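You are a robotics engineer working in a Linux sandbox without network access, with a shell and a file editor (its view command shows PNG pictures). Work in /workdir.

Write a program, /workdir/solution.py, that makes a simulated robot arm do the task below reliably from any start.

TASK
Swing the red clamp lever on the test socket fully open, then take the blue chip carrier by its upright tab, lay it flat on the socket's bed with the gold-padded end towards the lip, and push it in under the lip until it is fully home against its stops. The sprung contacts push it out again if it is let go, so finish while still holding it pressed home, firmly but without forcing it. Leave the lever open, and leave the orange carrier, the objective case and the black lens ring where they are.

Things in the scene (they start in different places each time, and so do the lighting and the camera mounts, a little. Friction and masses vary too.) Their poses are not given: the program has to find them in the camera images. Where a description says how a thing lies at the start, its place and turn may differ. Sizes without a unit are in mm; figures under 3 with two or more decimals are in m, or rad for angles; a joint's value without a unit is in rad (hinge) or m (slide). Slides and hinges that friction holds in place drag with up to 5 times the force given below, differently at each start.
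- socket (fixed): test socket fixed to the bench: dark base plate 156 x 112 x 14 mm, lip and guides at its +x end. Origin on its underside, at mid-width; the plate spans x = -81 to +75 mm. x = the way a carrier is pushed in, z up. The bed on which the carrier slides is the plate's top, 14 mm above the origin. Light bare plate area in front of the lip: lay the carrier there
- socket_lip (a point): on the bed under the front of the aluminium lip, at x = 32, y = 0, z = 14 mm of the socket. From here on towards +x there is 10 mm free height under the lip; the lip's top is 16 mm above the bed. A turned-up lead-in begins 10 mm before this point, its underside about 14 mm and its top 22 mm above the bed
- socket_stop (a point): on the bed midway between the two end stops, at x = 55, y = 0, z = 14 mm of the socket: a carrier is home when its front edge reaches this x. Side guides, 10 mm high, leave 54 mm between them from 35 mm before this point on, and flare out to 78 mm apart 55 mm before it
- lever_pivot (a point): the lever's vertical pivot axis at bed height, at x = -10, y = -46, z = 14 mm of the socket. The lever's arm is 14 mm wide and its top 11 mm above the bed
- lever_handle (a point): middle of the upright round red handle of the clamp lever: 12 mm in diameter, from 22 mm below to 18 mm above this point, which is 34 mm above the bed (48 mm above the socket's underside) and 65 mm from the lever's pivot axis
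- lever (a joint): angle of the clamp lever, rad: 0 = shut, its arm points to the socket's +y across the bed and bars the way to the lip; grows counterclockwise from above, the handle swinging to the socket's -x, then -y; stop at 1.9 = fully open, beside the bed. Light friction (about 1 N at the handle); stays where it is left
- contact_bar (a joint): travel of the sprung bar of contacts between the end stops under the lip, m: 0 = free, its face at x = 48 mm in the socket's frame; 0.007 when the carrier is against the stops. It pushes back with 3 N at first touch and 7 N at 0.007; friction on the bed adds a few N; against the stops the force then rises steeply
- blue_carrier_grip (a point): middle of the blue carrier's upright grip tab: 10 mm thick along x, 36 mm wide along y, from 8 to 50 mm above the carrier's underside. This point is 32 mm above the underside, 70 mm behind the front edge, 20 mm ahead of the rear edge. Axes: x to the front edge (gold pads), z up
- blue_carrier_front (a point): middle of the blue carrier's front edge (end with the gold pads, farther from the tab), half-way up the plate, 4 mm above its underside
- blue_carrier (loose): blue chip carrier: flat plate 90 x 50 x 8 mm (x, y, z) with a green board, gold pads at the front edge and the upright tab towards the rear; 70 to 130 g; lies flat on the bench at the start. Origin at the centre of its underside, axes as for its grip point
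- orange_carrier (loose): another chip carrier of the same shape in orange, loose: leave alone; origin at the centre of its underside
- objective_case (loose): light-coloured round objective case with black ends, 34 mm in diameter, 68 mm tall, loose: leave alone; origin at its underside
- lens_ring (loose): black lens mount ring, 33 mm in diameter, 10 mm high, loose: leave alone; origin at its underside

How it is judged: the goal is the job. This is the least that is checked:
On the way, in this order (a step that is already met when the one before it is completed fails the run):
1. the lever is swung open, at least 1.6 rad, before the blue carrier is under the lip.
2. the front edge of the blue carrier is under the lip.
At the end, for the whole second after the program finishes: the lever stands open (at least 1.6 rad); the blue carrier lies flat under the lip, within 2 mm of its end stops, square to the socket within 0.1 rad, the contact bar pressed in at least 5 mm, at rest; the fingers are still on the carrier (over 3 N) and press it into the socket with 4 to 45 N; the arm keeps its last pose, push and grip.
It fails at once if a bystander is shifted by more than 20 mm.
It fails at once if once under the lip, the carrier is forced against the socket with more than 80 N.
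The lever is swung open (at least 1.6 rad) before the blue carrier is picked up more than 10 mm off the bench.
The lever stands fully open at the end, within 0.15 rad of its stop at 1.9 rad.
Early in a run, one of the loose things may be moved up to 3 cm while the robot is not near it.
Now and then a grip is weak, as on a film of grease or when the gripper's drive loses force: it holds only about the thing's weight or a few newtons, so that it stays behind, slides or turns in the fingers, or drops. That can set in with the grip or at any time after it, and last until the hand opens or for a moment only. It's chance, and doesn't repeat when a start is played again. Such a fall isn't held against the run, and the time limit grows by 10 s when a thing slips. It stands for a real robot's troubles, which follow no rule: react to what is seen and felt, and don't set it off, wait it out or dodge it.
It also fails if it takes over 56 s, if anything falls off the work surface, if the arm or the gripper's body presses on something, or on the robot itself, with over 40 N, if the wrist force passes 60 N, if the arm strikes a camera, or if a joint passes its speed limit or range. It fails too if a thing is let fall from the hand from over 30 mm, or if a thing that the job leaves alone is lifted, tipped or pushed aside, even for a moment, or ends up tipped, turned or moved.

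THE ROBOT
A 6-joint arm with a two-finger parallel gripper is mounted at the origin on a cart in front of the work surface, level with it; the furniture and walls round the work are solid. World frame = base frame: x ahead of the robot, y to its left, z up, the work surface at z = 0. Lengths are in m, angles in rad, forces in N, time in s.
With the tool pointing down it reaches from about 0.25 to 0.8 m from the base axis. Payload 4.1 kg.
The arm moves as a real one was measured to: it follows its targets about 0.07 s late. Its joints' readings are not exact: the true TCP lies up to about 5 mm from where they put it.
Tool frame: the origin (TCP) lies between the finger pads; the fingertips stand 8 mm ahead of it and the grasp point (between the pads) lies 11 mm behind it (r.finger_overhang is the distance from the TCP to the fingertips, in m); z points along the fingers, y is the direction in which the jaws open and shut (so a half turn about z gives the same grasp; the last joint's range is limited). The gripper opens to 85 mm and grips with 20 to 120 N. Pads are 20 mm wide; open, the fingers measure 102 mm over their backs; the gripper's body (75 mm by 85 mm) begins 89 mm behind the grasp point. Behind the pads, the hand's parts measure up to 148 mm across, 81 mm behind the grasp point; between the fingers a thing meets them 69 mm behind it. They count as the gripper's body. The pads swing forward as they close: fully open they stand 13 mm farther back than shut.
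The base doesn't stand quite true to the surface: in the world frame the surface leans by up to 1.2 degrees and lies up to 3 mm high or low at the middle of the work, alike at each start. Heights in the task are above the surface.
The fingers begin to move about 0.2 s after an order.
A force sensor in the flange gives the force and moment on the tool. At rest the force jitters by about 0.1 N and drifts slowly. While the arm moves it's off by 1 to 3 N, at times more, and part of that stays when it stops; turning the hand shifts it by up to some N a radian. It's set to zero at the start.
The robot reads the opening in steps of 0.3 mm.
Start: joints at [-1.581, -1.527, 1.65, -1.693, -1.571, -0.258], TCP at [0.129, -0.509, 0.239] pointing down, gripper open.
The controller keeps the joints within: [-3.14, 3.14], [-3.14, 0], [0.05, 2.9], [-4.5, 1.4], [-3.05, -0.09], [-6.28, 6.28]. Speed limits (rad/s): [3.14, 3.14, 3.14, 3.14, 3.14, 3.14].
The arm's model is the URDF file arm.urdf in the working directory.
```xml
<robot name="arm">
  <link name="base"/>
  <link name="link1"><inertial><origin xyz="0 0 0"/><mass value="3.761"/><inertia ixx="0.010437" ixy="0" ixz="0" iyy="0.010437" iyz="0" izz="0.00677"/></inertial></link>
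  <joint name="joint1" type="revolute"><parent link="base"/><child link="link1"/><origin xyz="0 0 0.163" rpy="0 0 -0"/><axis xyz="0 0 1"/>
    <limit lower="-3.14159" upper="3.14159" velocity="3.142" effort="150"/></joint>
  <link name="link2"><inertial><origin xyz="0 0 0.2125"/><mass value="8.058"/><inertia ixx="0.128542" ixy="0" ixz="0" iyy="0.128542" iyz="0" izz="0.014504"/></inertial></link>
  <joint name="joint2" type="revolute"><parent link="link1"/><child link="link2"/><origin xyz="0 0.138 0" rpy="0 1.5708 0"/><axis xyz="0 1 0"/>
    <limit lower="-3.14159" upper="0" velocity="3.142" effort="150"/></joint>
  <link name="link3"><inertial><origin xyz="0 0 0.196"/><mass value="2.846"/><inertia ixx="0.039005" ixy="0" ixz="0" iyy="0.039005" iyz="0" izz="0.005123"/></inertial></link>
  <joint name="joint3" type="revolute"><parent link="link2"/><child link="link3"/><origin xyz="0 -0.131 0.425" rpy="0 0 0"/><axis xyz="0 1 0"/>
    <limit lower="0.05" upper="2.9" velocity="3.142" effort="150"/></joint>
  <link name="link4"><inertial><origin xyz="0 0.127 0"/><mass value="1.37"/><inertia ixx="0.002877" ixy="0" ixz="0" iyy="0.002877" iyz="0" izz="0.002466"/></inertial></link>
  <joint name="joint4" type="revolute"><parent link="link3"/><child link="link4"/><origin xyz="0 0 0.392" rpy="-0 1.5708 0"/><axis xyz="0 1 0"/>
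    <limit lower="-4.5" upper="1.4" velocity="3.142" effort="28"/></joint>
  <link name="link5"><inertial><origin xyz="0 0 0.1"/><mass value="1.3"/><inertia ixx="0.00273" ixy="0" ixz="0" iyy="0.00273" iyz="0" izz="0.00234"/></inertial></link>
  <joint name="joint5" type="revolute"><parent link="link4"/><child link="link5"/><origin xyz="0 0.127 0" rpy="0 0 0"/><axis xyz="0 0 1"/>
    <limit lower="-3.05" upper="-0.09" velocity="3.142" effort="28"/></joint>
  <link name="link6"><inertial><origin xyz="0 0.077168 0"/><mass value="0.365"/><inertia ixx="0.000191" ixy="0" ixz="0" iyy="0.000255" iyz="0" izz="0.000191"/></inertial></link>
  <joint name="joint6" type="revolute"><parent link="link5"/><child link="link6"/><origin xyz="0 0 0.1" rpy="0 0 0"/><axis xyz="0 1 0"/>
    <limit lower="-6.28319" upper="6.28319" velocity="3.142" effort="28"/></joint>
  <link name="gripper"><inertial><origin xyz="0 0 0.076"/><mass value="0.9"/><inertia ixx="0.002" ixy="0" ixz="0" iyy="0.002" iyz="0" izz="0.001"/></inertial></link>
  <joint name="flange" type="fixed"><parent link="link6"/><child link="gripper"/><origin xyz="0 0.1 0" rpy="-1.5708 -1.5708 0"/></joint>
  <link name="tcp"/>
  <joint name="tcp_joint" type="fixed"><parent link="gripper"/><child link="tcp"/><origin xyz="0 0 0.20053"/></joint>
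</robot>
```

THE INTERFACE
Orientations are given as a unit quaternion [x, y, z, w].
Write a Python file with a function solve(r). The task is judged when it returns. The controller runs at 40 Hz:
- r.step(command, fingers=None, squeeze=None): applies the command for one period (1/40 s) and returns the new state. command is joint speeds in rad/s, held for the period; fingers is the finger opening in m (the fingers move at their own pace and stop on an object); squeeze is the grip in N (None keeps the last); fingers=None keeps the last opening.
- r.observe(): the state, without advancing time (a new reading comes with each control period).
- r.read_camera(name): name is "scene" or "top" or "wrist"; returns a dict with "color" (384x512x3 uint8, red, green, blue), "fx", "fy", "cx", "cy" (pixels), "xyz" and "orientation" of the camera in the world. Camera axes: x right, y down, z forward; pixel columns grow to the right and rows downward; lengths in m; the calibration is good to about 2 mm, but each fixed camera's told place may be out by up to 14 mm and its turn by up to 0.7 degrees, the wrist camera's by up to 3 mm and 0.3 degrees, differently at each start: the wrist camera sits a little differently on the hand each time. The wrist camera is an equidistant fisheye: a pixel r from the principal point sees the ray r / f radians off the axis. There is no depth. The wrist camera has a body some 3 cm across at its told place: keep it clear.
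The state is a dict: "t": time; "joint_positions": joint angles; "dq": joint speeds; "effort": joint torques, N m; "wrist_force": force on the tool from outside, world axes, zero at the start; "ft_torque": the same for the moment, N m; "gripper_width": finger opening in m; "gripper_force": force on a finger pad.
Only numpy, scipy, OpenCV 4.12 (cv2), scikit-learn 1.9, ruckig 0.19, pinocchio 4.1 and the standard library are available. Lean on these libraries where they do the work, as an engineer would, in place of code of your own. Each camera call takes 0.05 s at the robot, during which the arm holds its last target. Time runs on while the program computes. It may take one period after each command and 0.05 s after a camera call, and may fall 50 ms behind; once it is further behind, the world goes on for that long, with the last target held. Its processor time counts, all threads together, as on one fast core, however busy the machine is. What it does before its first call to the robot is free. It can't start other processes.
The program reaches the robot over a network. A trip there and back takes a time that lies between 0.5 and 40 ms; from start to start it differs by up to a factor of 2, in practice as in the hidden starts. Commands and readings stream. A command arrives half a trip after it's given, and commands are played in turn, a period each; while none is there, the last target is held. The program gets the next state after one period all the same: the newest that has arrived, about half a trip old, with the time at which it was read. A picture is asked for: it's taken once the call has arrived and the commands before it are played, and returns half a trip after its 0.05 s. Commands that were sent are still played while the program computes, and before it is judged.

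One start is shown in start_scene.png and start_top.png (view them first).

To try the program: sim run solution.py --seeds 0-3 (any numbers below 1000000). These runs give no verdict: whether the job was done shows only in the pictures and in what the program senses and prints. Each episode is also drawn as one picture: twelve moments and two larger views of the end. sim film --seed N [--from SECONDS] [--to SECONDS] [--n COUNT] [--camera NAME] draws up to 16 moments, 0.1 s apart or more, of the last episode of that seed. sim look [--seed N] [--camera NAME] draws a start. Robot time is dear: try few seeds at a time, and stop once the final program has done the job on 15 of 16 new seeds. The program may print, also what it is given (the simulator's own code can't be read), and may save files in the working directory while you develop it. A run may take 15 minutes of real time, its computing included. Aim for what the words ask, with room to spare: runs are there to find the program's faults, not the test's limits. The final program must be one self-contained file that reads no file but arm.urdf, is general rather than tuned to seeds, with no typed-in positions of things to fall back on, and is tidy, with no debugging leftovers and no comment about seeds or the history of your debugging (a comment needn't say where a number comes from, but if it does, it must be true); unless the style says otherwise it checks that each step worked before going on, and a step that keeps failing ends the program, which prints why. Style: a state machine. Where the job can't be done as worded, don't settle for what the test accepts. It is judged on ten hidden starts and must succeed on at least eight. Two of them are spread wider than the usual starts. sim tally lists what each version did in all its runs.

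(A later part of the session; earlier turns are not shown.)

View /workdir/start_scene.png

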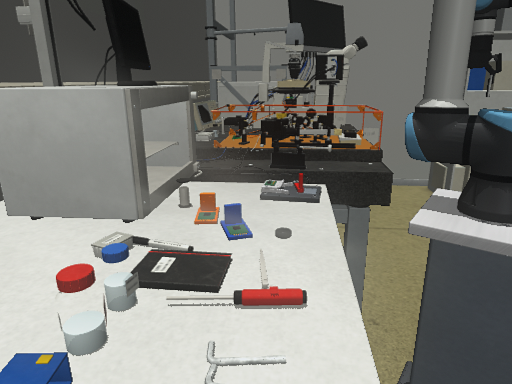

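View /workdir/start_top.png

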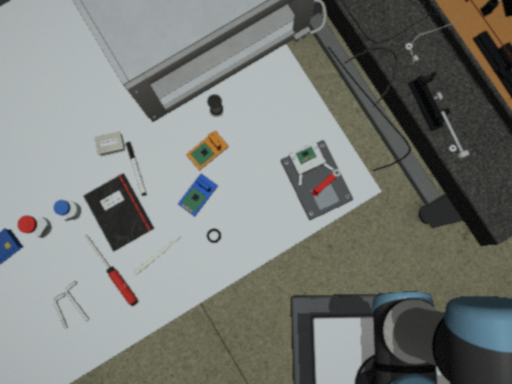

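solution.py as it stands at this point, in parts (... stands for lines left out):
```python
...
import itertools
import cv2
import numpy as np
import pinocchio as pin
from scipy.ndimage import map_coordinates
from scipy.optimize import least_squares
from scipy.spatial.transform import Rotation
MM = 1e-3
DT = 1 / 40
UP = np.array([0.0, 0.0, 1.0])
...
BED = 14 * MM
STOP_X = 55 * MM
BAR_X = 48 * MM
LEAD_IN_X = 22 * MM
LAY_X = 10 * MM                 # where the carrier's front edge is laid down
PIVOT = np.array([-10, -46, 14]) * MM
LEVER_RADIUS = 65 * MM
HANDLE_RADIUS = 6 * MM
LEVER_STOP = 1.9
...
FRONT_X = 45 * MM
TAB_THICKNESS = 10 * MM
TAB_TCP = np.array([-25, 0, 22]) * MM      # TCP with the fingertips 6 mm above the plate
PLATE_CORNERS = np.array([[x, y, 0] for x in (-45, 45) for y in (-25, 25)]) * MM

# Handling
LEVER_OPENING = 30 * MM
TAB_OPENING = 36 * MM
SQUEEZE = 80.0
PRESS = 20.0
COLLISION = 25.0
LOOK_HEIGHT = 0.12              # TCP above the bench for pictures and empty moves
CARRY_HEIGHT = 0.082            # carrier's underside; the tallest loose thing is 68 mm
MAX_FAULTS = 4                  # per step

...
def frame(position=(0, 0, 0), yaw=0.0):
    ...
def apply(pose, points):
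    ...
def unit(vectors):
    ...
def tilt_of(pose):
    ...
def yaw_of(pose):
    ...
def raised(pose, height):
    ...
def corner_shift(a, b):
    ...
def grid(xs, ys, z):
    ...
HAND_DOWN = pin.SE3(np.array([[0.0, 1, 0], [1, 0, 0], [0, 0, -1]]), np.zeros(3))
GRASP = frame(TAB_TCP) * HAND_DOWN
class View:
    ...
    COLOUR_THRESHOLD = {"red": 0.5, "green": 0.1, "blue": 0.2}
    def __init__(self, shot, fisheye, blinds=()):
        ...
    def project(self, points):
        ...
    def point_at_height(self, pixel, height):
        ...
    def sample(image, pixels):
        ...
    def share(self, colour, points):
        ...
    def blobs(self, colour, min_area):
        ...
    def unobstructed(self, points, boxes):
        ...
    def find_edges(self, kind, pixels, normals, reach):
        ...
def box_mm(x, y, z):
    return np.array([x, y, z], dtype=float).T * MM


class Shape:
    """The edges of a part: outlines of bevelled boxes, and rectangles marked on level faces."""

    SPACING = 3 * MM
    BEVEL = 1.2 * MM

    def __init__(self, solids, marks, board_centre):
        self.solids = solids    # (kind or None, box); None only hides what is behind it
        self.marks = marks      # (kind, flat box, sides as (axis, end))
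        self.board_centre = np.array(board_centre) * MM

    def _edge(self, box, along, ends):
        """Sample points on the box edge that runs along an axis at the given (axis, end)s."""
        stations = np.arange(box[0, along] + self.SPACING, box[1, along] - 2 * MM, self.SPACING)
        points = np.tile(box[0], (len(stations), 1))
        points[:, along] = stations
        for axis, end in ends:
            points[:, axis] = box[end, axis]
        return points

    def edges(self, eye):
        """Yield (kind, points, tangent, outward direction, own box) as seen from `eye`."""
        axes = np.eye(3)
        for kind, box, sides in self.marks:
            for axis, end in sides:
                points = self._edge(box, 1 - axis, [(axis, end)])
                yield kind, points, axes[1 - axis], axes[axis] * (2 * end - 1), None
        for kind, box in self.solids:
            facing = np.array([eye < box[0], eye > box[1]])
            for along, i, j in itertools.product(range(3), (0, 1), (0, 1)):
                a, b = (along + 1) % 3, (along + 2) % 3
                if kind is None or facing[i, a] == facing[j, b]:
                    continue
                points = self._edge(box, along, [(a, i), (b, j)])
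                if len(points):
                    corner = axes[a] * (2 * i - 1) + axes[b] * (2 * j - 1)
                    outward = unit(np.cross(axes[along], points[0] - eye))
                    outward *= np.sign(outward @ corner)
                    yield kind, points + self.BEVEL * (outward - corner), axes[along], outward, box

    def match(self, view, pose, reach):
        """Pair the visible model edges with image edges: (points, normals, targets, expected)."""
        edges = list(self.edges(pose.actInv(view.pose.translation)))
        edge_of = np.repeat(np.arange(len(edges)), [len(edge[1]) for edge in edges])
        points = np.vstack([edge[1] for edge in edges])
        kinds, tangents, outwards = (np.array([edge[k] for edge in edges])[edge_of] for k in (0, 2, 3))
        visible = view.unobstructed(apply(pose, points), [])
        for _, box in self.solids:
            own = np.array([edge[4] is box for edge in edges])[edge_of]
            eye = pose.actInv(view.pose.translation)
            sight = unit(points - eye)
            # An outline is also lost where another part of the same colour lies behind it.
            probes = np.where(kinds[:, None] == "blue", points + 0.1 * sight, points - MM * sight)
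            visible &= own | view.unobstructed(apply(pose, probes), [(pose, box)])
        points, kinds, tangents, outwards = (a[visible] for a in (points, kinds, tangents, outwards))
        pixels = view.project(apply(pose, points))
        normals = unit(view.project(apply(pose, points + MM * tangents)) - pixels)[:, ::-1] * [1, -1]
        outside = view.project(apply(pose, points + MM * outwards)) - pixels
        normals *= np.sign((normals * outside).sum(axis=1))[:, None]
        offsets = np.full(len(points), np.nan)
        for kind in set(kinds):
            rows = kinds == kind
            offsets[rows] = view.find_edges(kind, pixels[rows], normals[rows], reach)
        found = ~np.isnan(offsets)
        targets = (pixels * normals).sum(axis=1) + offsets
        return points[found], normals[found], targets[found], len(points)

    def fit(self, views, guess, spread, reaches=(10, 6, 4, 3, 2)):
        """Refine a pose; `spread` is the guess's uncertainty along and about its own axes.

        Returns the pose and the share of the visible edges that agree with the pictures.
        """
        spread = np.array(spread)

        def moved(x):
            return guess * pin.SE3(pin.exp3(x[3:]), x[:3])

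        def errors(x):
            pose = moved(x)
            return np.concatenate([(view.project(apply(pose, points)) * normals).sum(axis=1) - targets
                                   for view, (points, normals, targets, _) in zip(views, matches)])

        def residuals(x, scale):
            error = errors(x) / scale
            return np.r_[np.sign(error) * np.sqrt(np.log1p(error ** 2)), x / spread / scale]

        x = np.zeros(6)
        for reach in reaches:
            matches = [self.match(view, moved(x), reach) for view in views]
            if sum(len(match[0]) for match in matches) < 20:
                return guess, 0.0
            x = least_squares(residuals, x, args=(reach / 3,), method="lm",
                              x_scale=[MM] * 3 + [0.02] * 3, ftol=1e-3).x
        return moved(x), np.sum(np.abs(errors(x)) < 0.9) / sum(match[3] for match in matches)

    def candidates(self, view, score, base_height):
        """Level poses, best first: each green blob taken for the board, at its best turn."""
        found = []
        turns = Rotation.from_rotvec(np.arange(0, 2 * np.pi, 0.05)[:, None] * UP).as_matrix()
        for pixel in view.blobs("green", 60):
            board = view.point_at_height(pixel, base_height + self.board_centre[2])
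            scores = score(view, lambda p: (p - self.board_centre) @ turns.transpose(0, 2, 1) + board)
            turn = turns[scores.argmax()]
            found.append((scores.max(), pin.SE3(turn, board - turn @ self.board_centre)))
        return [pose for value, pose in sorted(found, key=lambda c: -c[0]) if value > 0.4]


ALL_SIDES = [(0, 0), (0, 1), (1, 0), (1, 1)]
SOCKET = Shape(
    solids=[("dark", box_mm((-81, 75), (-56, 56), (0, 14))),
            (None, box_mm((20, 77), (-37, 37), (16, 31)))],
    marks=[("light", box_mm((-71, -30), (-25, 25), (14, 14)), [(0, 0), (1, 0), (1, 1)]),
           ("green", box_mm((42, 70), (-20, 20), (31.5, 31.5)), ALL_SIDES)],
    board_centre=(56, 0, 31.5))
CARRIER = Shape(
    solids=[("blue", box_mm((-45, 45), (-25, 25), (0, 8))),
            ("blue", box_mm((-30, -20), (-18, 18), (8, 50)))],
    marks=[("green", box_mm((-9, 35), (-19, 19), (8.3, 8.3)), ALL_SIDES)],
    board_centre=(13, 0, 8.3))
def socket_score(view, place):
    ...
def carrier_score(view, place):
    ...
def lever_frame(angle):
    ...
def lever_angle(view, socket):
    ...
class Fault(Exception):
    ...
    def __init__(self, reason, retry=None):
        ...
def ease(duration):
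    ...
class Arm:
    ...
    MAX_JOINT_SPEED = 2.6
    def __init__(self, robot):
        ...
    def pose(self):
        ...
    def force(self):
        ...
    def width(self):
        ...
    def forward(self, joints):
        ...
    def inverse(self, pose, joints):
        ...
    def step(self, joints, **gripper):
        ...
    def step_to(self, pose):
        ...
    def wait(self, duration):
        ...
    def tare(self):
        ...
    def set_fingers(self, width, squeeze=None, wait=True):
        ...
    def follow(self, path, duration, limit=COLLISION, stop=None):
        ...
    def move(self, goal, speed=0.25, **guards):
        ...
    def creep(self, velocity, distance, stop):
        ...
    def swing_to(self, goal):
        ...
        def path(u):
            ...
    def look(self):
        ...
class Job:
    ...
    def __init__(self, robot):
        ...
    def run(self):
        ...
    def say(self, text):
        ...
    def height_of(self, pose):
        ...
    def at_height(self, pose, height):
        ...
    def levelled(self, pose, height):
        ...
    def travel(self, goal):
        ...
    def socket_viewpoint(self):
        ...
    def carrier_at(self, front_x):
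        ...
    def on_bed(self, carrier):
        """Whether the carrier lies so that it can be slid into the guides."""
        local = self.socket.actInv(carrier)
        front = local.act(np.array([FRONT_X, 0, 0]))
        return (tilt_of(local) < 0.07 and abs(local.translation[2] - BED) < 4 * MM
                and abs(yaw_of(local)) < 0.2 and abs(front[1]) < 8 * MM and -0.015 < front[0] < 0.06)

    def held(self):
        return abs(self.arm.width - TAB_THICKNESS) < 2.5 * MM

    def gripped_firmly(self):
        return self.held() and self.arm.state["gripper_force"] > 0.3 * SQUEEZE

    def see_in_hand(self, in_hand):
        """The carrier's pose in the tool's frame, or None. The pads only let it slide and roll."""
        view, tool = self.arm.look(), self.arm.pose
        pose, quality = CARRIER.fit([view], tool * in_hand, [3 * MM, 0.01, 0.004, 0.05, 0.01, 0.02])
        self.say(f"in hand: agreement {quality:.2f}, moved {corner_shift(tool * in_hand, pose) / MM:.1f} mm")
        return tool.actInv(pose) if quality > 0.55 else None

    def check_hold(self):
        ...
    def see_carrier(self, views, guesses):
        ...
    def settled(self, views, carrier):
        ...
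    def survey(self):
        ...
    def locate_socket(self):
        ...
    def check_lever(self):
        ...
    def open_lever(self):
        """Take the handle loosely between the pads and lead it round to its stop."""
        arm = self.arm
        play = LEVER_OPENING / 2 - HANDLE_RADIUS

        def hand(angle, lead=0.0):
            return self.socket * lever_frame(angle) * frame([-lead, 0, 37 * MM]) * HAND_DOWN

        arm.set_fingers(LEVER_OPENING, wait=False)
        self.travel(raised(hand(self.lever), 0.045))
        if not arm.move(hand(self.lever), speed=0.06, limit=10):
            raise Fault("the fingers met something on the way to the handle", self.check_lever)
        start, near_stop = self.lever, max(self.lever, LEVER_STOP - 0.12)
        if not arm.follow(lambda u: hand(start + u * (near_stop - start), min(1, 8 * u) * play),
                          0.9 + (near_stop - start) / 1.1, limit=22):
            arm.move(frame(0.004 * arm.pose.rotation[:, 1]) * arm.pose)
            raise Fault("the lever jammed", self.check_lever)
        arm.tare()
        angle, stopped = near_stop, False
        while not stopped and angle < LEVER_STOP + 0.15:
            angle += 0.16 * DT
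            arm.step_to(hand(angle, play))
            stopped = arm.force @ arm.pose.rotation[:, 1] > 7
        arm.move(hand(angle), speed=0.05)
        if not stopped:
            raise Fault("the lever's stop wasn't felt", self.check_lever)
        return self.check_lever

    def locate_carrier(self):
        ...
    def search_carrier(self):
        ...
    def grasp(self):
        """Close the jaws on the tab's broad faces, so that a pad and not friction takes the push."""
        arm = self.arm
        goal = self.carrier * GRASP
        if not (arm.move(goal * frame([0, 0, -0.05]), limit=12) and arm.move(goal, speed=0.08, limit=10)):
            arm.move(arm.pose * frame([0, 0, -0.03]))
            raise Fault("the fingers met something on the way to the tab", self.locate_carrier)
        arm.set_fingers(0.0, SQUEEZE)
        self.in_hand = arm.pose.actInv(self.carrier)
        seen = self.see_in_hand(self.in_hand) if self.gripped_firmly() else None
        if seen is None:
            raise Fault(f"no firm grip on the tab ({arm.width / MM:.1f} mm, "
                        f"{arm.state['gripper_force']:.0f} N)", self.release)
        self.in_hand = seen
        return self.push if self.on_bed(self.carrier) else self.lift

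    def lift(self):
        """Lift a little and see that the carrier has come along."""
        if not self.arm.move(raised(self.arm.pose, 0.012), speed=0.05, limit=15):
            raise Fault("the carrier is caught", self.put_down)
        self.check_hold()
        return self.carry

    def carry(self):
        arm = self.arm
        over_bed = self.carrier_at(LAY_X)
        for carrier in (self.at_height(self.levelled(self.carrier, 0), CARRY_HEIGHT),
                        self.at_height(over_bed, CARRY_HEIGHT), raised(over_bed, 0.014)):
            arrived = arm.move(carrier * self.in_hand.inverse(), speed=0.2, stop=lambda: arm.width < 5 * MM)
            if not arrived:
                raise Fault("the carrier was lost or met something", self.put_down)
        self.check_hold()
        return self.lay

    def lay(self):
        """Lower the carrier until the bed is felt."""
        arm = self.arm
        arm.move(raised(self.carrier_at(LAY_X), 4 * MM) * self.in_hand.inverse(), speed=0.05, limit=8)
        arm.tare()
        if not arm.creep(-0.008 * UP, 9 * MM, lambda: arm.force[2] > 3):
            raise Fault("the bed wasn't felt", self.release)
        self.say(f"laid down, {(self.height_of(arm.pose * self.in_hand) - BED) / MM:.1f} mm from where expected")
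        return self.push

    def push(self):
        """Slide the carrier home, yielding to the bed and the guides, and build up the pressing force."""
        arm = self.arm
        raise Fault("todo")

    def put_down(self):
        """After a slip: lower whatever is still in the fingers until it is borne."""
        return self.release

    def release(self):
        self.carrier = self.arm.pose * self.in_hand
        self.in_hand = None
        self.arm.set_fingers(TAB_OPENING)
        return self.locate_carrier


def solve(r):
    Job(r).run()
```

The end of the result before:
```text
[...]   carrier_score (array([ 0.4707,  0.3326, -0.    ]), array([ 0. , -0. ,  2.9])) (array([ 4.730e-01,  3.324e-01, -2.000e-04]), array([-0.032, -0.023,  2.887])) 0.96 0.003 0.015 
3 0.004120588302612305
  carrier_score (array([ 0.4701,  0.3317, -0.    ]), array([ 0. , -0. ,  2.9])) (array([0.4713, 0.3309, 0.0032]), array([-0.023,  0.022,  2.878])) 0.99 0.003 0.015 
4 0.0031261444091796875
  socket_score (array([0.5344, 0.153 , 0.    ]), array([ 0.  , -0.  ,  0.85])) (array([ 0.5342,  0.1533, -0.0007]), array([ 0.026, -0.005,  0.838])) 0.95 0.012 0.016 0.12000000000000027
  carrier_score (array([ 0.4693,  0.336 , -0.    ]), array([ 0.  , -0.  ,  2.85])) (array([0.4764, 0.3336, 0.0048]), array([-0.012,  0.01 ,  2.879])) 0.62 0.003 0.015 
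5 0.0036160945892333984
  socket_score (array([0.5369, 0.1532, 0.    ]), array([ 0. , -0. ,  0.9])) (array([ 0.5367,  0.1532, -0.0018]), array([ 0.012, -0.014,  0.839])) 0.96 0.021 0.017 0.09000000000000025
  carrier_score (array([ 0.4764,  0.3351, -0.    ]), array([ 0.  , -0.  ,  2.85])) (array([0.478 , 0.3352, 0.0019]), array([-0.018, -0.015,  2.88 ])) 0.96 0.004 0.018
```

```bash
cd /workdir; python - <<'E'
s=open('solution.py').read()
a=s.index("    def push(self):"); b=s.index("def solve(r)")
s=s[:a]+'''    def push(self):
        """Slide the carrier home, yielding to the bed and the guides, and build up the pressing force."""
        arm = self.arm
        if self.front_x() < LEAD_IN_X:
            lined_up = self.carrier_at(min(self.front_x(), LAY_X))
            arm.move(self.at_height(lined_up, self.height_of(arm.pose * self.in_hand)) * self.in_hand.inverse(),
                     speed=0.03, limit=15)
        axes = self.socket.rotation
        speed, steady = 0.0, 0
        for _ in range(round(8 / DT)):
            back, side, up = arm.force @ axes * [-1, 1, 1]
            front = self.front_x()
            if not self.gripped_firmly():
                raise Fault("the grip gave way", self.back_off)
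            if front > STOP_X + 6 * MM or (back > 0.8 * PRESS and front < STOP_X - 3 * MM):
                raise Fault(f"{back:.0f} N with the front edge at {front / MM:.1f} mm", self.back_off)
            cruise = np.interp(front, [LEAD_IN_X, BAR_X, STOP_X - 2 * MM], [0.03, 0.016, 0.006])
            speed = min(speed + 0.1 * DT, cruise, (PRESS - back) * np.interp(front, [BAR_X, STOP_X - 2 * MM], [2e-3, 3e-4]))
            give = [3e-4 * (error - np.clip(error, -1.5, 1.5)) for error in (side, up - 2.5)]
            arm.step_to(frame(axes @ np.r_[speed, np.clip(give, -0.005, 0.005)] * DT) * arm.pose)
            steady = steady + 1 if abs(back - PRESS) < 2.5 else 0
            if steady * DT > 0.3:
                return self.confirm
        raise Fault("the pressing force didn't settle", self.back_off)

    def confirm(self):
        """See that the carrier is flat, square and home, and feel that it is still being pressed."""
        arm = self.arm
        view = arm.look()
        view.blinds.append((self.socket, LIP))
        pose, quality = CARRIER.fit([view], arm.pose * self.in_hand, IN_HAND_SPREAD)
        local = self.socket.actInv(pose)
        gap = STOP_X - local.act(np.array([FRONT_X, 0, 0]))[0]
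        press = -arm.force @ self.socket.rotation[:, 0]
        report = (f"{gap / MM:.1f} mm from the stops, turned {yaw_of(local):.3f} rad, leaning "
                  f"{tilt_of(local):.3f} rad, pressed with {press:.0f} N (agreement {quality:.2f})")
        if not (quality > 0.5 and abs(gap) < 2.5 * MM and abs(yaw_of(local)) < 0.06 and tilt_of(local) < 0.07
                and 0.6 * PRESS < press < 1.6 * PRESS and self.gripped_firmly()):
            raise Fault(f"not home: {report}", self.back_off)
        self.say(f"done: {report}")
        return None

    def back_off(self):
        """Draw the carrier back from under the lip, so that it can be gripped anew."""
        distance = max(0.0, self.front_x() - LAY_X)
        self.arm.move(frame(-distance * self.socket.rotation[:, 0]) * self.arm.pose, speed=0.04, limit=40)
        return self.release

    def put_down(self):
        """After a slip: lower whatever is still in the fingers until it is borne."""
        arm = self.arm
        if arm.width > EMPTY:
            gripped = arm.pose * self.in_hand
            seen = self.see_carrier([arm.look()], [gripped])
            lowest = self.height_of(gripped) - 0.04
            if seen is not None:
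                lowest = apply(self.socket.actInv(seen), PLATE_CORNERS)[:, 2].min()
            support = BED if np.all(np.abs(self.socket.actInv(gripped.translation)[:2]) < 0.07) else 0
            if lowest - support > 6 * MM:
                arm.move(raised(arm.pose, support + 6 * MM - lowest), speed=0.08, limit=6)
            arm.tare()
            arm.creep(-0.012 * UP, self.height_of(arm.pose * self.in_hand) - support,
                      lambda: arm.force[2] > 3 or arm.width < EMPTY)
        return self.release

    def release(self):
        """Open the hand, rise, and start again from the lever, which a falling carrier may have knocked."""
        arm = self.arm
        self.carrier, self.in_hand = arm.pose * self.in_hand, None
        arm.set_fingers(TAB_OPENING)
        near_socket = np.linalg.norm(self.socket.actInv(self.carrier.translation)[:2]) < 0.12
        return self.check_lever if near_socket else self.locate_carrier


'''+s[b:]
s=s.replace('''    def held(self):''','''    def front_x(self):
        """How far the gripped carrier's front edge has come along the socket."""
        return self.socket.actInv(self.arm.pose * self.in_hand).act(np.array([FRONT_X, 0, 0]))[0]

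    def held(self):''')
s=s.replace("[3 * MM, 0.01, 0.004, 0.05, 0.01, 0.02])","IN_HAND_SPREAD)")
s=s.replace("SQUEEZE = 80.0","EMPTY = 5 * MM                  # a narrower opening holds nothing\nIN_HAND_SPREAD = [3 * MM, 10 * MM, 4 * MM, 0.05, 0.01, 0.02]\nSQUEEZE = 80.0")
s=s.replace("ALL_SIDES = [","LIP = box_mm((20, 77), (-37, 37), (16, 31))\nALL_SIDES = [").replace("(None, box_mm((20, 77), (-37, 37), (16, 31)))]","(None, LIP)]")
s=s.replace("        arm.set_fingers(0.0, SQUEEZE)","        arm.tare()\n        arm.set_fingers(0.0, SQUEEZE)")
a=s.index("    def carry(self):"); b=s.index("    def lay(self)")
s=s[:a]+'''    def carry(self):
        """Take the carrier over the loose things to above the bed."""
        arm = self.arm
        for place in (self.levelled(self.carrier, 0), self.carrier_at(LAY_X)):
            goal = self.at_height(place, CARRY_HEIGHT) * self.in_hand.inverse()
            if not arm.move(goal, speed=0.2, stop=lambda: arm.width < EMPTY):
                raise Fault("the carrier was lost or met something", self.put_down)
        self.check_hold()
        return self.lay

'''+s[b:]
s=s.replace("        arm.move(raised(self.carrier_at(LAY_X), 4 * MM) * self.in_hand.inverse(), speed=0.05, limit=8)\n","        if not arm.move(raised(self.carrier_at(LAY_X), 4 * MM) * self.in_hand.inverse(), speed=0.08, limit=8):\n            raise Fault(\"the carrier met something above the bed\", self.put_down)\n        self.check_hold()\n")
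open('solution.py','w').write(s)
E
cat > tail.py <<'E'


import pickle as _p
class _Rec:
    def __init__(s,r): s.r=r;s.log=[];s.shots=[];s.job=None
    def observe(s): return s.r.observe()
    def step(s,c,**k):
        import sys
        st=s.r.step(c,**k);f=sys._getframe()
        while f.f_back and f.f_back.f_code.co_name!='run': f=f.f_back
        s.log.append((f.f_code.co_name,dict(st),s.job.arm.target.copy(),s.job.arm.force_zero.copy()));return st
    def read_camera(s,n):
        c=s.r.read_camera(n);s.shots.append((n,s.job.arm.state,c,s.log[-1][0] if s.log else ''));return c
def solve(r):
    R=_Rec(r);R.job=Job(R)
    try: R.job.run()
    finally:
        j=R.job;k='%d'%(abs(R.shots[0][2]['xyz'][0])*1e6);print('log',k, 'tilt',j.socket.rotation[:,2].round(4))
        _p.dump((R.log,R.shots,j.socket.homogeneous,None if j.in_hand is None else j.in_hand.homogeneous),open(f'd/r_{k}.pkl','wb'))
E
cat solution.py tail.py > dev.py; sim run dev.py --seeds 1-2
```

```text
seed 1: ran (31.63 s)
  peaks (forces smoothed over 0.04 s; joint_speed as a share of its limit): {'wrist_N': 16.77, 'joint_speed': 0.69}
  printed:
    [  3.4 s] socket at [ 0.5289  0.1484 -0.0007], turned 0.837 rad
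    [  3.9 s] lever at 0.14 rad
    [ 11.6 s] lever at 1.87 rad
    [ 14.4 s] carrier at [0.1049 0.1646 0.0048] of the socket, turned 2.03 rad, leaning 0.08 rad
    [ 16.5 s] grasp failed: no firm grip on the tab (5.9 mm, 82 N)
    [ 19.0 s] carrier at [0.1069 0.1636 0.0002] of the socket, turned 2.03 rad, leaning 0.00 rad
    [ 21.1 s] grasp failed: no firm grip on the tab (6.6 mm, 81 N)
    [ 23.6 s] carrier at [0.1077 0.1615 0.0002] of the socket, turned 2.04 rad, leaning 0.00 rad
    [ 25.7 s] grasp failed: no firm grip on the tab (6.6 mm, 81 N)
    [ 28.2 s] carrier at [0.1084 0.1595 0.0002] of the socket, turned 2.04 rad, leaning 0.00 rad
    [ 30.3 s] grasp failed: no firm grip on the tab (6.6 mm, 81 N)
    [ 30.3 s] giving up
    log 296945 tilt [ 0.0207 -0.0024  0.9998]
seed 2: ran (31.34 s)
  peaks (forces smoothed over 0.04 s; joint_speed as a share of its limit): {'wrist_N': 12.76, 'joint_speed': 0.68}
  printed:
    [  3.6 s] socket at [0.4342 0.2986 0.0026], turned 0.406 rad
    [  4.1 s] lever at 0.22 rad
    [ 11.8 s] lever at 1.87 rad
    [ 14.1 s] carrier at [ 0.1597 -0.0255 -0.    ] of the socket, turned 1.45 rad, leaning 0.00 rad
    [ 16.2 s] grasp failed: no firm grip on the tab (6.3 mm, 81 N)
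    [ 18.7 s] carrier at [ 1.598e-01 -2.470e-02 -1.000e-04] of the socket, turned 1.45 rad, leaning 0.00 rad
    [ 20.8 s] grasp failed: no firm grip on the tab (6.3 mm, 81 N)
    [ 23.3 s] carrier at [ 1.602e-01 -2.390e-02 -1.000e-04] of the socket, turned 1.44 rad, leaning 0.00 rad
    [ 25.4 s] grasp failed: no firm grip on the tab (6.3 mm, 81 N)
    [ 27.9 s] carrier at [ 1.606e-01 -2.310e-02 -1.000e-04] of the socket, turned 1.43 rad, leaning 0.00 rad
    [ 30.0 s] grasp failed: no firm grip on the tab (6.3 mm, 81 N)
    [ 30.0 s] giving up
    log 290624 tilt [ 0.0018 -0.0044  1.    ]
seed 1 drawn, picture: /workdir/pics/film_5_1.png
seed 2 drawn, picture: /workdir/pics/film_5_2.png
2 run
```

View /workdir/pics/film_5_2.png

```bash
cd /workdir; cat > lg.py <<'E'
import sys,pickle,numpy as np
from solution import *
np.set_printoptions(precision=1,suppress=True,linewidth=200)
log,shots,S,H=pickle.load(open(f'd/r_{sys.argv[1]}.pkl','rb'));S=pin.SE3(S)
m=pin.buildModelFromUrdf('arm.urdf');d=m.createData()
def fk(q): pin.framesForwardKinematics(m,d,q);return d.oMf[m.getFrameId('tcp')].copy()
t0,t1,n=map(float,sys.argv[2:5])
for nm,s,q,z in log[::int(n)]:
    if t0<=s['t']<=t1: print(f"{s['t']:.2f} {nm:12s}",S.actInv(fk(q).translation)*1e3,S.actInv(fk(s['joint_positions']).translation)*1e3,'F',(s['wrist_force']-z)@S.rotation,'M',s['ft_torque']@S.rotation*100,f"w {s['gripper_width']*1e3:.1f} g {s['gripper_force']:.0f}")
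E
python lg.py 290624 6 10.5 4;python lg.py 290624 15 17 2
cat > sh.py <<'E'
import sys,pickle,numpy as np,cv2
log,shots,S,H=pickle.load(open(f'd/r_{sys.argv[1]}.pkl','rb'))
I=[]
for n,s,c,st in shots[:20]:
    i=c['color'][...,::-1].copy();cv2.putText(i,f"{len(I)} {s['t']:.1f} {st}",(5,20),0,.6,(255,0,255),2);I.append(i)
while len(I)%4:I.append(I[0]*0)
cv2.imwrite('m.png',np.vstack([np.hstack(I[i:i+4]) for i in range(0,len(I),4)]))
E
python sh.py 290624
```

View /workdir/m.png

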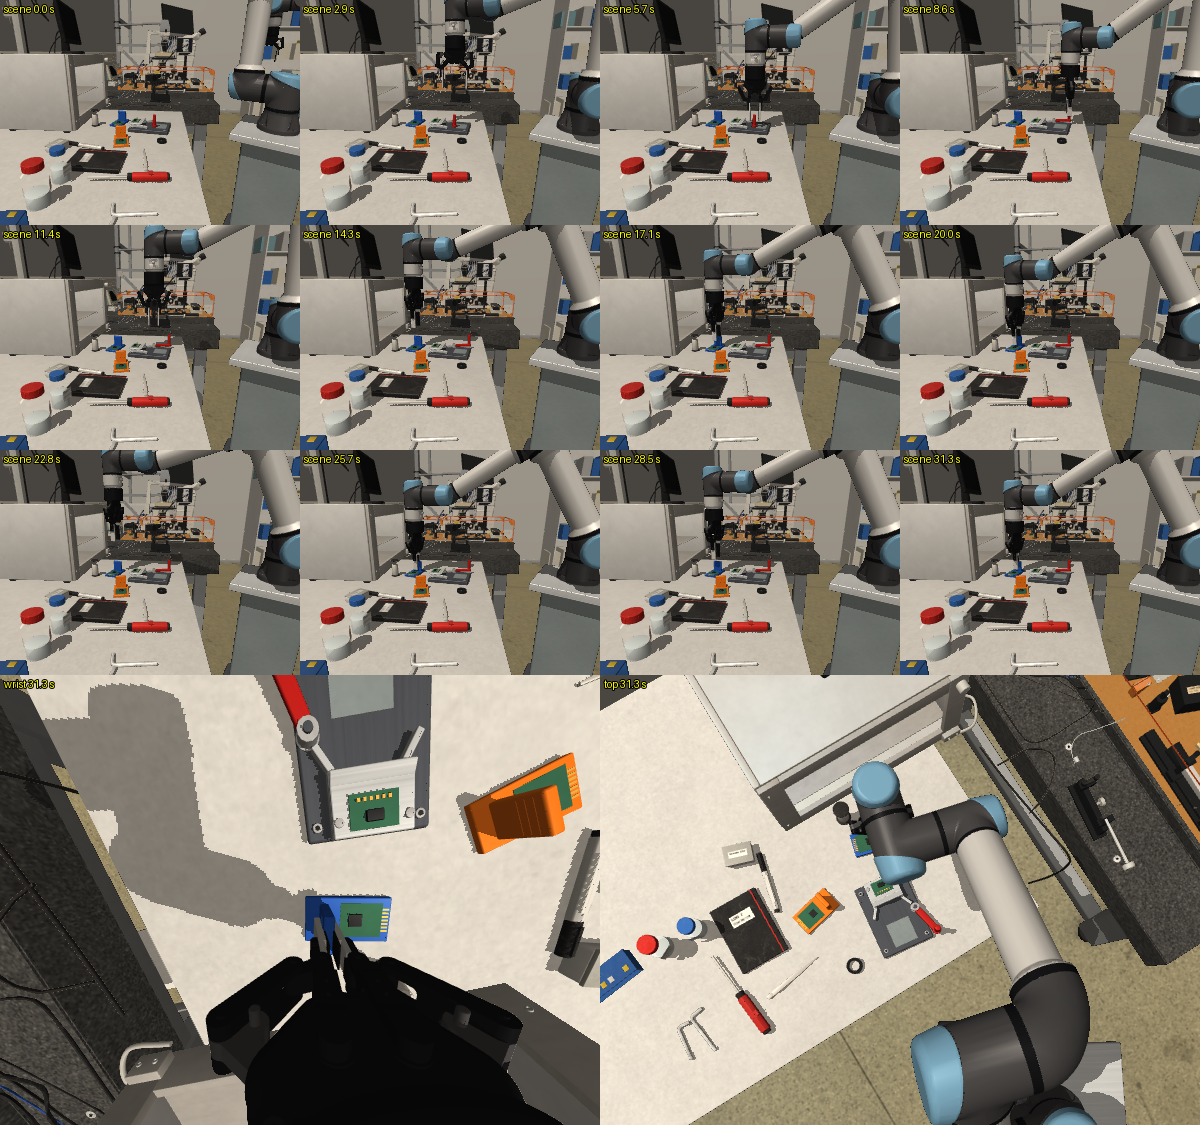

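```text
6.07 open_lever   [-27.1  16.7  51. ] [-25.6  17.1  51. ] F [-2.3  1.8  0.5] M [ 0.3 -6.3  3.3] w 29.9 g 0
6.17 open_lever   [-30.7  15.7  51. ] [-28.1  16.4  51. ] F [-1.8  1.5  0.3] M [-0.3 -5.5  2.2] w 29.9 g 0
6.27 open_lever   [-35.8  13.9  51. ] [-32.1  15.2  51. ] F [-0.2  0.4 -1. ] M [ 11.1 -90.   -0.3] w 29.9 g 2
6.37 open_lever   [-42.5  10.9  51. ] [-37.5  13.3  51.1] F [ 1.3  6.5 -1.3] M [108.2 -83.8   3.7] w 29.9 g 2
6.47 open_lever   [-47.8   7.6  51. ] [-44.1  10.3  51.1] F [ 0.4  6.  -0.1] M [121.  -63.1   5.8] w 29.9 g 2
6.57 open_lever   [-52.8   3.8  51. ] [-49.1   7.   51.1] F [ 0.9  5.1 -1.4] M [120.2 -59.2   4.6] w 29.9 g 2
6.67 open_lever   [-57.9  -1.2  51. ] [-54.2   2.7  51.1] F [-1.3  4.4 -1.7] M [107.9 -58.3   3.7] w 29.9 g 2
6.77 open_lever   [-62.8  -7.1  51. ] [-59.3  -2.5  51.1] F [ 1.6  3.9 -1.5] M [ 87.  -64.2   2.3] w 29.9 g 2
6.87 open_lever   [-67.2 -13.9  51. ] [-64.   -8.8  51.1] F [ 1.3  2.8 -0.9] M [ 58.4 -86.    0.5] w 29.9 g 2
6.97 open_lever   [-70.8 -21.3  51. ] [-68.1 -15.9  51.1] F [ 1.6  1.7 -2.7] M [  39.1 -112.9   -2.1] w 29.9 g 2
7.07 open_lever   [-73.4 -29.   51. ] [-71.3 -23.5  51.1] F [ 1.3  2.7 -2.1] M [  47.2 -115.5   -1.4] w 29.9 g 2
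7.17 open_lever   [-75.  -36.7  51. ] [-73.6 -31.2  51.1] F [ 2.2  2.2 -1.1] M [  58.9 -113.9   -1.4] w 29.9 g 2
7.27 open_lever   [-75.6 -43.9  51. ] [-74.8 -38.7  51.2] F [1.  1.8 0.7] M [  71.3 -105.1   -1.5] w 29.9 g 2
7.37 open_lever   [-75.5 -50.4  51. ] [-75.2 -45.7  51.2] F [ 0.8  3.4 -0.3] M [ 81.7 -97.3  -2.2] w 29.9 g 2
7.47 open_lever   [-74.9 -56.   51. ] [-75.  -51.9  51.1] F [ 1.2  2.7 -0.5] M [ 89.6 -88.5  -2.4] w 29.9 g 2
7.57 open_lever   [-74.  -60.5  51. ] [-74.3 -57.1  51.1] F [ 1.   3.3 -0. ] M [ 94.4 -81.3  -1.6] w 29.9 g 2
7.67 open_lever   [-73.1 -63.9  51. ] [-73.5 -61.3  51.1] F [ 1.3  3.1 -0.5] M [ 98.5 -74.3  -2.6] w 29.9 g 2
7.77 open_lever   [-72.4 -66.2  51. ] [-72.7 -64.3  51.1] F [-0.3  3.9 -0.7] M [101.4 -68.9  -2. ] w 29.9 g 2
7.87 open_lever   [-72.  -67.6  51. ] [-72.1 -66.3  51.1] F [-0.2  3.3 -0.4] M [104.9 -64.6  -2.9] w 29.9 g 2
7.97 open_lever   [-71.8 -68.2  51. ] [-71.7 -67.4  51. ] F [ 0.3  2.9 -0.2] M [105.2 -62.1  -2.8] w 29.9 g 2
8.07 open_lever   [-71.7 -68.3  51. ] [-71.6 -67.9  51. ] F [ 0.8  3.8 -0.2] M [106.7 -67.9  -2.9] w 29.9 g 2
8.17 open_lever   [-71.7 -68.3  51. ] [-71.5 -67.9  51. ] F [ 0.7  3.3 -0.4] M [106.5 -69.9  -2.9] w 29.9 g 2
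8.27 open_lever   [-71.7 -68.3  51. ] [-71.5 -67.9  51.1] F [ 0.7  3.7 -0.4] M [106.3 -69.8  -3.1] w 29.9 g 1
8.37 open_lever   [-71.6 -68.5  51. ] [-71.5 -67.9  51.1] F [-0.   0.1  0.1] M [105.5 -67.8  -3.3] w 29.9 g 1
8.47 open_lever   [-71.3 -69.5  51. ] [-71.3 -68.5  51.1] F [ 0.6 -0.9 -0.3] M [108.4 -67.8  -3.3] w 29.9 g 2
8.57 open_lever   [-70.9 -70.5  51. ] [-71.  -69.4  51. ] F [-0.4 -0.5 -0.6] M [107.6 -62.4  -1.5] w 29.9 g 2
8.67 open_lever   [-70.5 -71.5  51. ] [-70.6 -70.4  51. ] F [ 0.2 -0.1 -0.2] M [110.6 -65.1  -3.1] w 29.9 g 2
8.77 open_lever   [-70.1 -72.4  51. ] [-70.2 -71.4  51. ] F [-0.4 -0.3 -0.9] M [110.8 -63.7  -3. ] w 29.9 g 2
8.87 open_lever   [-69.6 -73.4  51. ] [-69.8 -72.3  51. ] F [-0.1  0.   0.3] M [112.1 -60.8  -3.9] w 29.9 g 2
8.97 open_lever   [-69.2 -74.4  51. ] [-69.4 -73.   51. ] F [-0.8  4.3  0.1] M [240.3 -41.2  -5.5] w 29.9 g 4
9.07 open_lever   [-69.  -74.7  51. ] [-69.1 -73.4  50.9] F [-2.3  9.   2.6] M [389.4   2.7  -6.5] w 29.9 g 6
9.17 open_lever   [-69.5 -73.   51. ] [-69.1 -73.1  50.9] F [-0.9  5.6  1.2] M [297.6 -42.6  -6.9] w 29.9 g 5
9.27 open_lever   [-70.6 -69.7  51. ] [-69.8 -71.8  51. ] F [-1.9 -4.5 -0. ] M [-3.4 -2.6  1.9] w 29.9 g 0
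9.37 open_lever   [-71.5 -66.9  51. ] [-70.9 -68.7  51. ] F [-2.  -3.5  0.5] M [ 2.7 -1.6  2.2] w 29.9 g 0
9.47 open_lever   [-71.8 -66.3  51. ] [-71.6 -66.6  51. ] F [-2.  -4.   0.5] M [ 4.8 -1.4  2.6] w 29.9 g 0
9.57 check_lever  [-71.8 -66.3  53.8] [-71.8 -66.2  51.3] F [-2.1 -4.4 -0. ] M [ 1.5 -4.7  3.7] w 29.9 g 0
9.67 check_lever  [-71.8 -66.2  66.6] [-72.1 -66.2  56.9] F [-1.6 -3.7 -1. ] M [ 1.  -2.7  2.4] w 29.9 g 0
9.77 check_lever  [-71.8 -66.1  84.4] [-72.  -66.1  71.7] F [-2.3 -4.7 -0.9] M [ 0.3 -2.9  2.8] w 29.9 g 0
9.87 check_lever  [-71.8 -66.1  97.2] [-71.6 -66.1  88.9] F [-2.2 -3.7  0.7] M [ 0.9 -2.6  2.3] w 29.9 g 0
9.97 check_lever  [-71.8 -66.  100. ] [-71.4 -66.1  98.7] F [-2.3 -4.6  2.1] M [ 0.9 -2.8  1.7] w 29.9 g 0
10.07 check_lever  [-71.6 -66.  100. ] [-71.6 -66.1 100.2] F [-2.2 -4.1  0.5] M [ 1.2 -2.1  2.2] w 29.9 g 0
10.17 check_lever  [-70.9 -65.7 100.3] [-71.4 -65.9 100.1] F [-2.1 -4.3  0.2] M [-1.2 -1.5  2.4] w 29.9 g 0
10.27 check_lever  [-69.1 -65.  100.8] [-70.4 -65.5 100.4] F [-2.2 -4.6  0. ] M [-0.6 -1.1  2.5] w 29.9 g 0
10.37 check_lever  [-66.1 -63.8 101.7] [-68.3 -64.7 101. ] F [-3.  -4.7  0.4] M [ 0.3 -0.6  4.3] w 29.9 g 0
10.47 check_lever  [-61.7 -62.1 103. ] [-64.8 -63.3 102.1] F [-3.3 -3.7 -0.1] M [-1.2 -1.1  4.2] w 29.9 g 0
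15.00 grasp        [156.7 -50.3  49.6] [156.8 -50.3  56.6] F [-3.2 -3.4  0.9] M [ 0.7 -4.4  3.4] w 35.9 g 0
15.05 grasp        [156.7 -50.3  44.4] [156.8 -50.3  51.7] F [-2.4 -3.5  1. ] M [ 1.1 -3.2  2.8] w 35.9 g 0
15.10 grasp        [156.7 -50.3  39.3] [156.7 -50.3  46.5] F [-3.4 -2.3  0.8] M [ 1.4 -3.4  2.7] w 35.9 g 0
15.15 grasp        [156.7 -50.3  34.6] [156.7 -50.3  41.4] F [-2.3 -3.3  0.9] M [ 0.8 -3.7  3. ] w 35.9 g 0
15.20 grasp        [156.7 -50.3  30.5] [156.7 -50.3  36.5] F [-1.6 -2.9 -0.1] M [ 0.6 -3.4  3.5] w 35.9 g 0
15.25 grasp        [156.7 -50.3  27.1] [156.6 -50.3  32.1] F [-3.  -2.9 -0.3] M [ 0.9 -2.6  2.2] w 35.9 g 0
15.30 grasp        [156.7 -50.3  24.6] [156.6 -50.3  28.4] F [-2.5 -3.2  0.5] M [ 0.9 -4.2  2.4] w 35.9 g 0
15.35 grasp        [156.7 -50.3  23. ] [156.6 -50.3  25.6] F [-2.6 -3.3  0.6] M [ 1.1 -4.2  2.7] w 35.9 g 0
15.40 grasp        [156.7 -50.3  22.2] [156.6 -50.3  23.6] F [-2.4 -3.9  0.9] M [ 2.7 -3.5  2.7] w 35.9 g 0
15.45 grasp        [156.7 -50.3  22. ] [156.5 -50.3  22.4] F [-2.6 -3.8  0.9] M [ 1.8 -2.6  2.6] w 35.9 g 0
15.50 grasp        [156.7 -50.3  22. ] [156.6 -50.3  21.9] F [-2.6 -3.1  1.1] M [ 1.  -3.3  3. ] w 35.9 g 0
15.55 grasp        [156.7 -50.3  22. ] [156.6 -50.3  21.9] F [-2.5 -3.2  1.2] M [ 2.4 -3.9  3.3] w 35.9 g 0
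15.60 grasp        [156.7 -50.3  22. ] [156.6 -50.3  21.9] F [-2.9 -3.2  1.1] M [ 2.  -4.2  3.8] w 35.9 g 0
15.65 grasp        [156.7 -50.3  22. ] [156.7 -50.3  21.9] F [-2.5 -3.1  1. ] M [ 1.2 -4.   2.8] w 35.9 g 0
15.70 grasp        [156.7 -50.3  22. ] [156.7 -50.3  22. ] F [-2.5 -3.3  1.1] M [ 1.9 -4.   3.2] w 35.9 g 0
15.75 grasp        [156.7 -50.3  22. ] [156.7 -50.3  22. ] F [-0.2  0.1 -0.1] M [ 1.6 -3.3  3. ] w 35.9 g 0
15.80 grasp        [156.7 -50.3  22. ] [156.7 -50.3  22. ] F [ 0. -0.  0.] M [ 1.6 -4.9  2.8] w 35.9 g 0
15.85 grasp        [156.7 -50.3  22. ] [156.7 -50.3  22. ] F [-0.2  0.   0.1] M [ 1.7 -4.   2.9] w 35.9 g 0
15.90 grasp        [156.7 -50.3  22. ] [156.7 -50.3  22. ] F [ 0.   0.1 -0.1] M [ 0.9 -3.3  3.2] w 35.9 g 0
15.95 grasp        [156.7 -50.3  22. ] [156.7 -50.3  22. ] F [-0.1 -0.1 -0.1] M [ 2.3 -3.7  2.6] w 34.5 g 0
16.00 grasp        [156.7 -50.3  22. ] [156.7 -50.3  22. ] F [-0.2  0.1 -0.3] M [ 0.9 -4.3  3.4] w 27.6 g 0
16.05 grasp        [156.7 -50.3  22. ] [156.7 -50.3  22. ] F [-0.1  0.1 -0. ] M [ 1.5 -3.7  2.9] w 20.1 g 0
16.10 grasp        [156.7 -50.3  22. ] [156.7 -50.3  22. ] F [-0.1  0.   0. ] M [ 1.3 -3.3  3.9] w 12.5 g 0
16.15 grasp        [156.7 -50.3  22. ] [156.9 -50.3  22.3] F [-1.  -1.4  3.6] M [-2.8 21.8  8.1] w 6.3 g 81
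16.20 grasp        [156.7 -50.3  22. ] [156.9 -50.3  22.3] F [-0.5 -0.7  3.2] M [12.8 10.5  6.4] w 6.3 g 81
16.25 grasp        [156.7 -50.3  22. ] [156.9 -50.3  22.3] F [-0.4 -0.8  3. ] M [12.5 10.3  6.4] w 6.3 g 81
16.30 release      [156.7 -50.3  22. ] [156.9 -50.3  22.3] F [-0.4 -0.9  3.1] M [13.8 10.7  6.3] w 6.3 g 81
16.35 release      [156.7 -50.3  22. ] [156.9 -50.3  22.3] F [-0.2 -0.8  3.1] M [13.5 10.5  6.3] w 6.3 g 81
16.40 release      [156.7 -50.3  22. ] [156.9 -50.3  22.3] F [-0.3 -0.8  2.9] M [13.4  9.9  6.6] w 6.3 g 81
16.45 release      [156.7 -50.3  22. ] [156.9 -50.3  22.3] F [-0.5 -0.9  3. ] M [14.3  9.8  6.2] w 6.3 g 81
16.50 release      [156.7 -50.3  22. ] [156.9 -50.2  22.3] F [ 0.3 -1.4 -0.2] M [-9.5 -3.1  2.2] w 11.2 g 0
16.55 release      [156.7 -50.3  22. ] [156.7 -50.3  22.1] F [ 0.2 -0.8 -0.5] M [ 1.3 -2.4  2.6] w 18.4 g 0
16.60 release      [156.7 -50.3  22. ] [156.7 -50.3  22. ] F [-0.1 -0.3 -0.3] M [ 0.8 -2.8  3.1] w 26.0 g 0
16.65 release      [156.7 -50.3  22. ] [156.7 -50.3  22. ] F [-0.1 -0.3 -0.3] M [ 0.8 -2.6  3.3] w 33.6 g 0
16.70 release      [156.7 -50.3  22. ] [156.7 -50.3  22. ] F [ 0.1 -0.2 -0.3] M [ 0.8 -3.2  2.9] w 35.9 g 0
16.75 release      [156.7 -50.3  22. ] [156.7 -50.3  22. ] F [ 0.  -0.3 -0.4] M [ 1.2 -3.8  3.2] w 35.9 g 0
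16.80 locate_carrier [156.7 -50.3  22. ] [156.7 -50.3  22. ] F [-0.  -0.4 -0.3] M [ 1.4 -3.   2.9] w 35.9 g 0
16.85 locate_carrier [156.7 -50.3  22.3] [156.7 -50.3  22. ] F [ 0.  -0.4 -0.4] M [ 1.4 -3.1  2.6] w 35.9 g 0
16.90 locate_carrier [156.7 -50.3  24.2] [156.6 -50.3  22.2] F [-0.2 -0.5 -0.2] M [ 1.1 -4.4  2.2] w 35.9 g 0
16.95 locate_carrier [156.7 -50.3  28.5] [156.5 -50.3  23.4] F [ 0.2 -0.9 -1.6] M [ 1.2 -3.9  2.6] w 35.9 g 0
17.00 locate_carrier [156.7 -50.2  35.5] [156.4 -50.2  26.6] F [ 0.3 -1.1 -2.9] M [-0.5 -2.1  3.5] w 35.9 g 0
```

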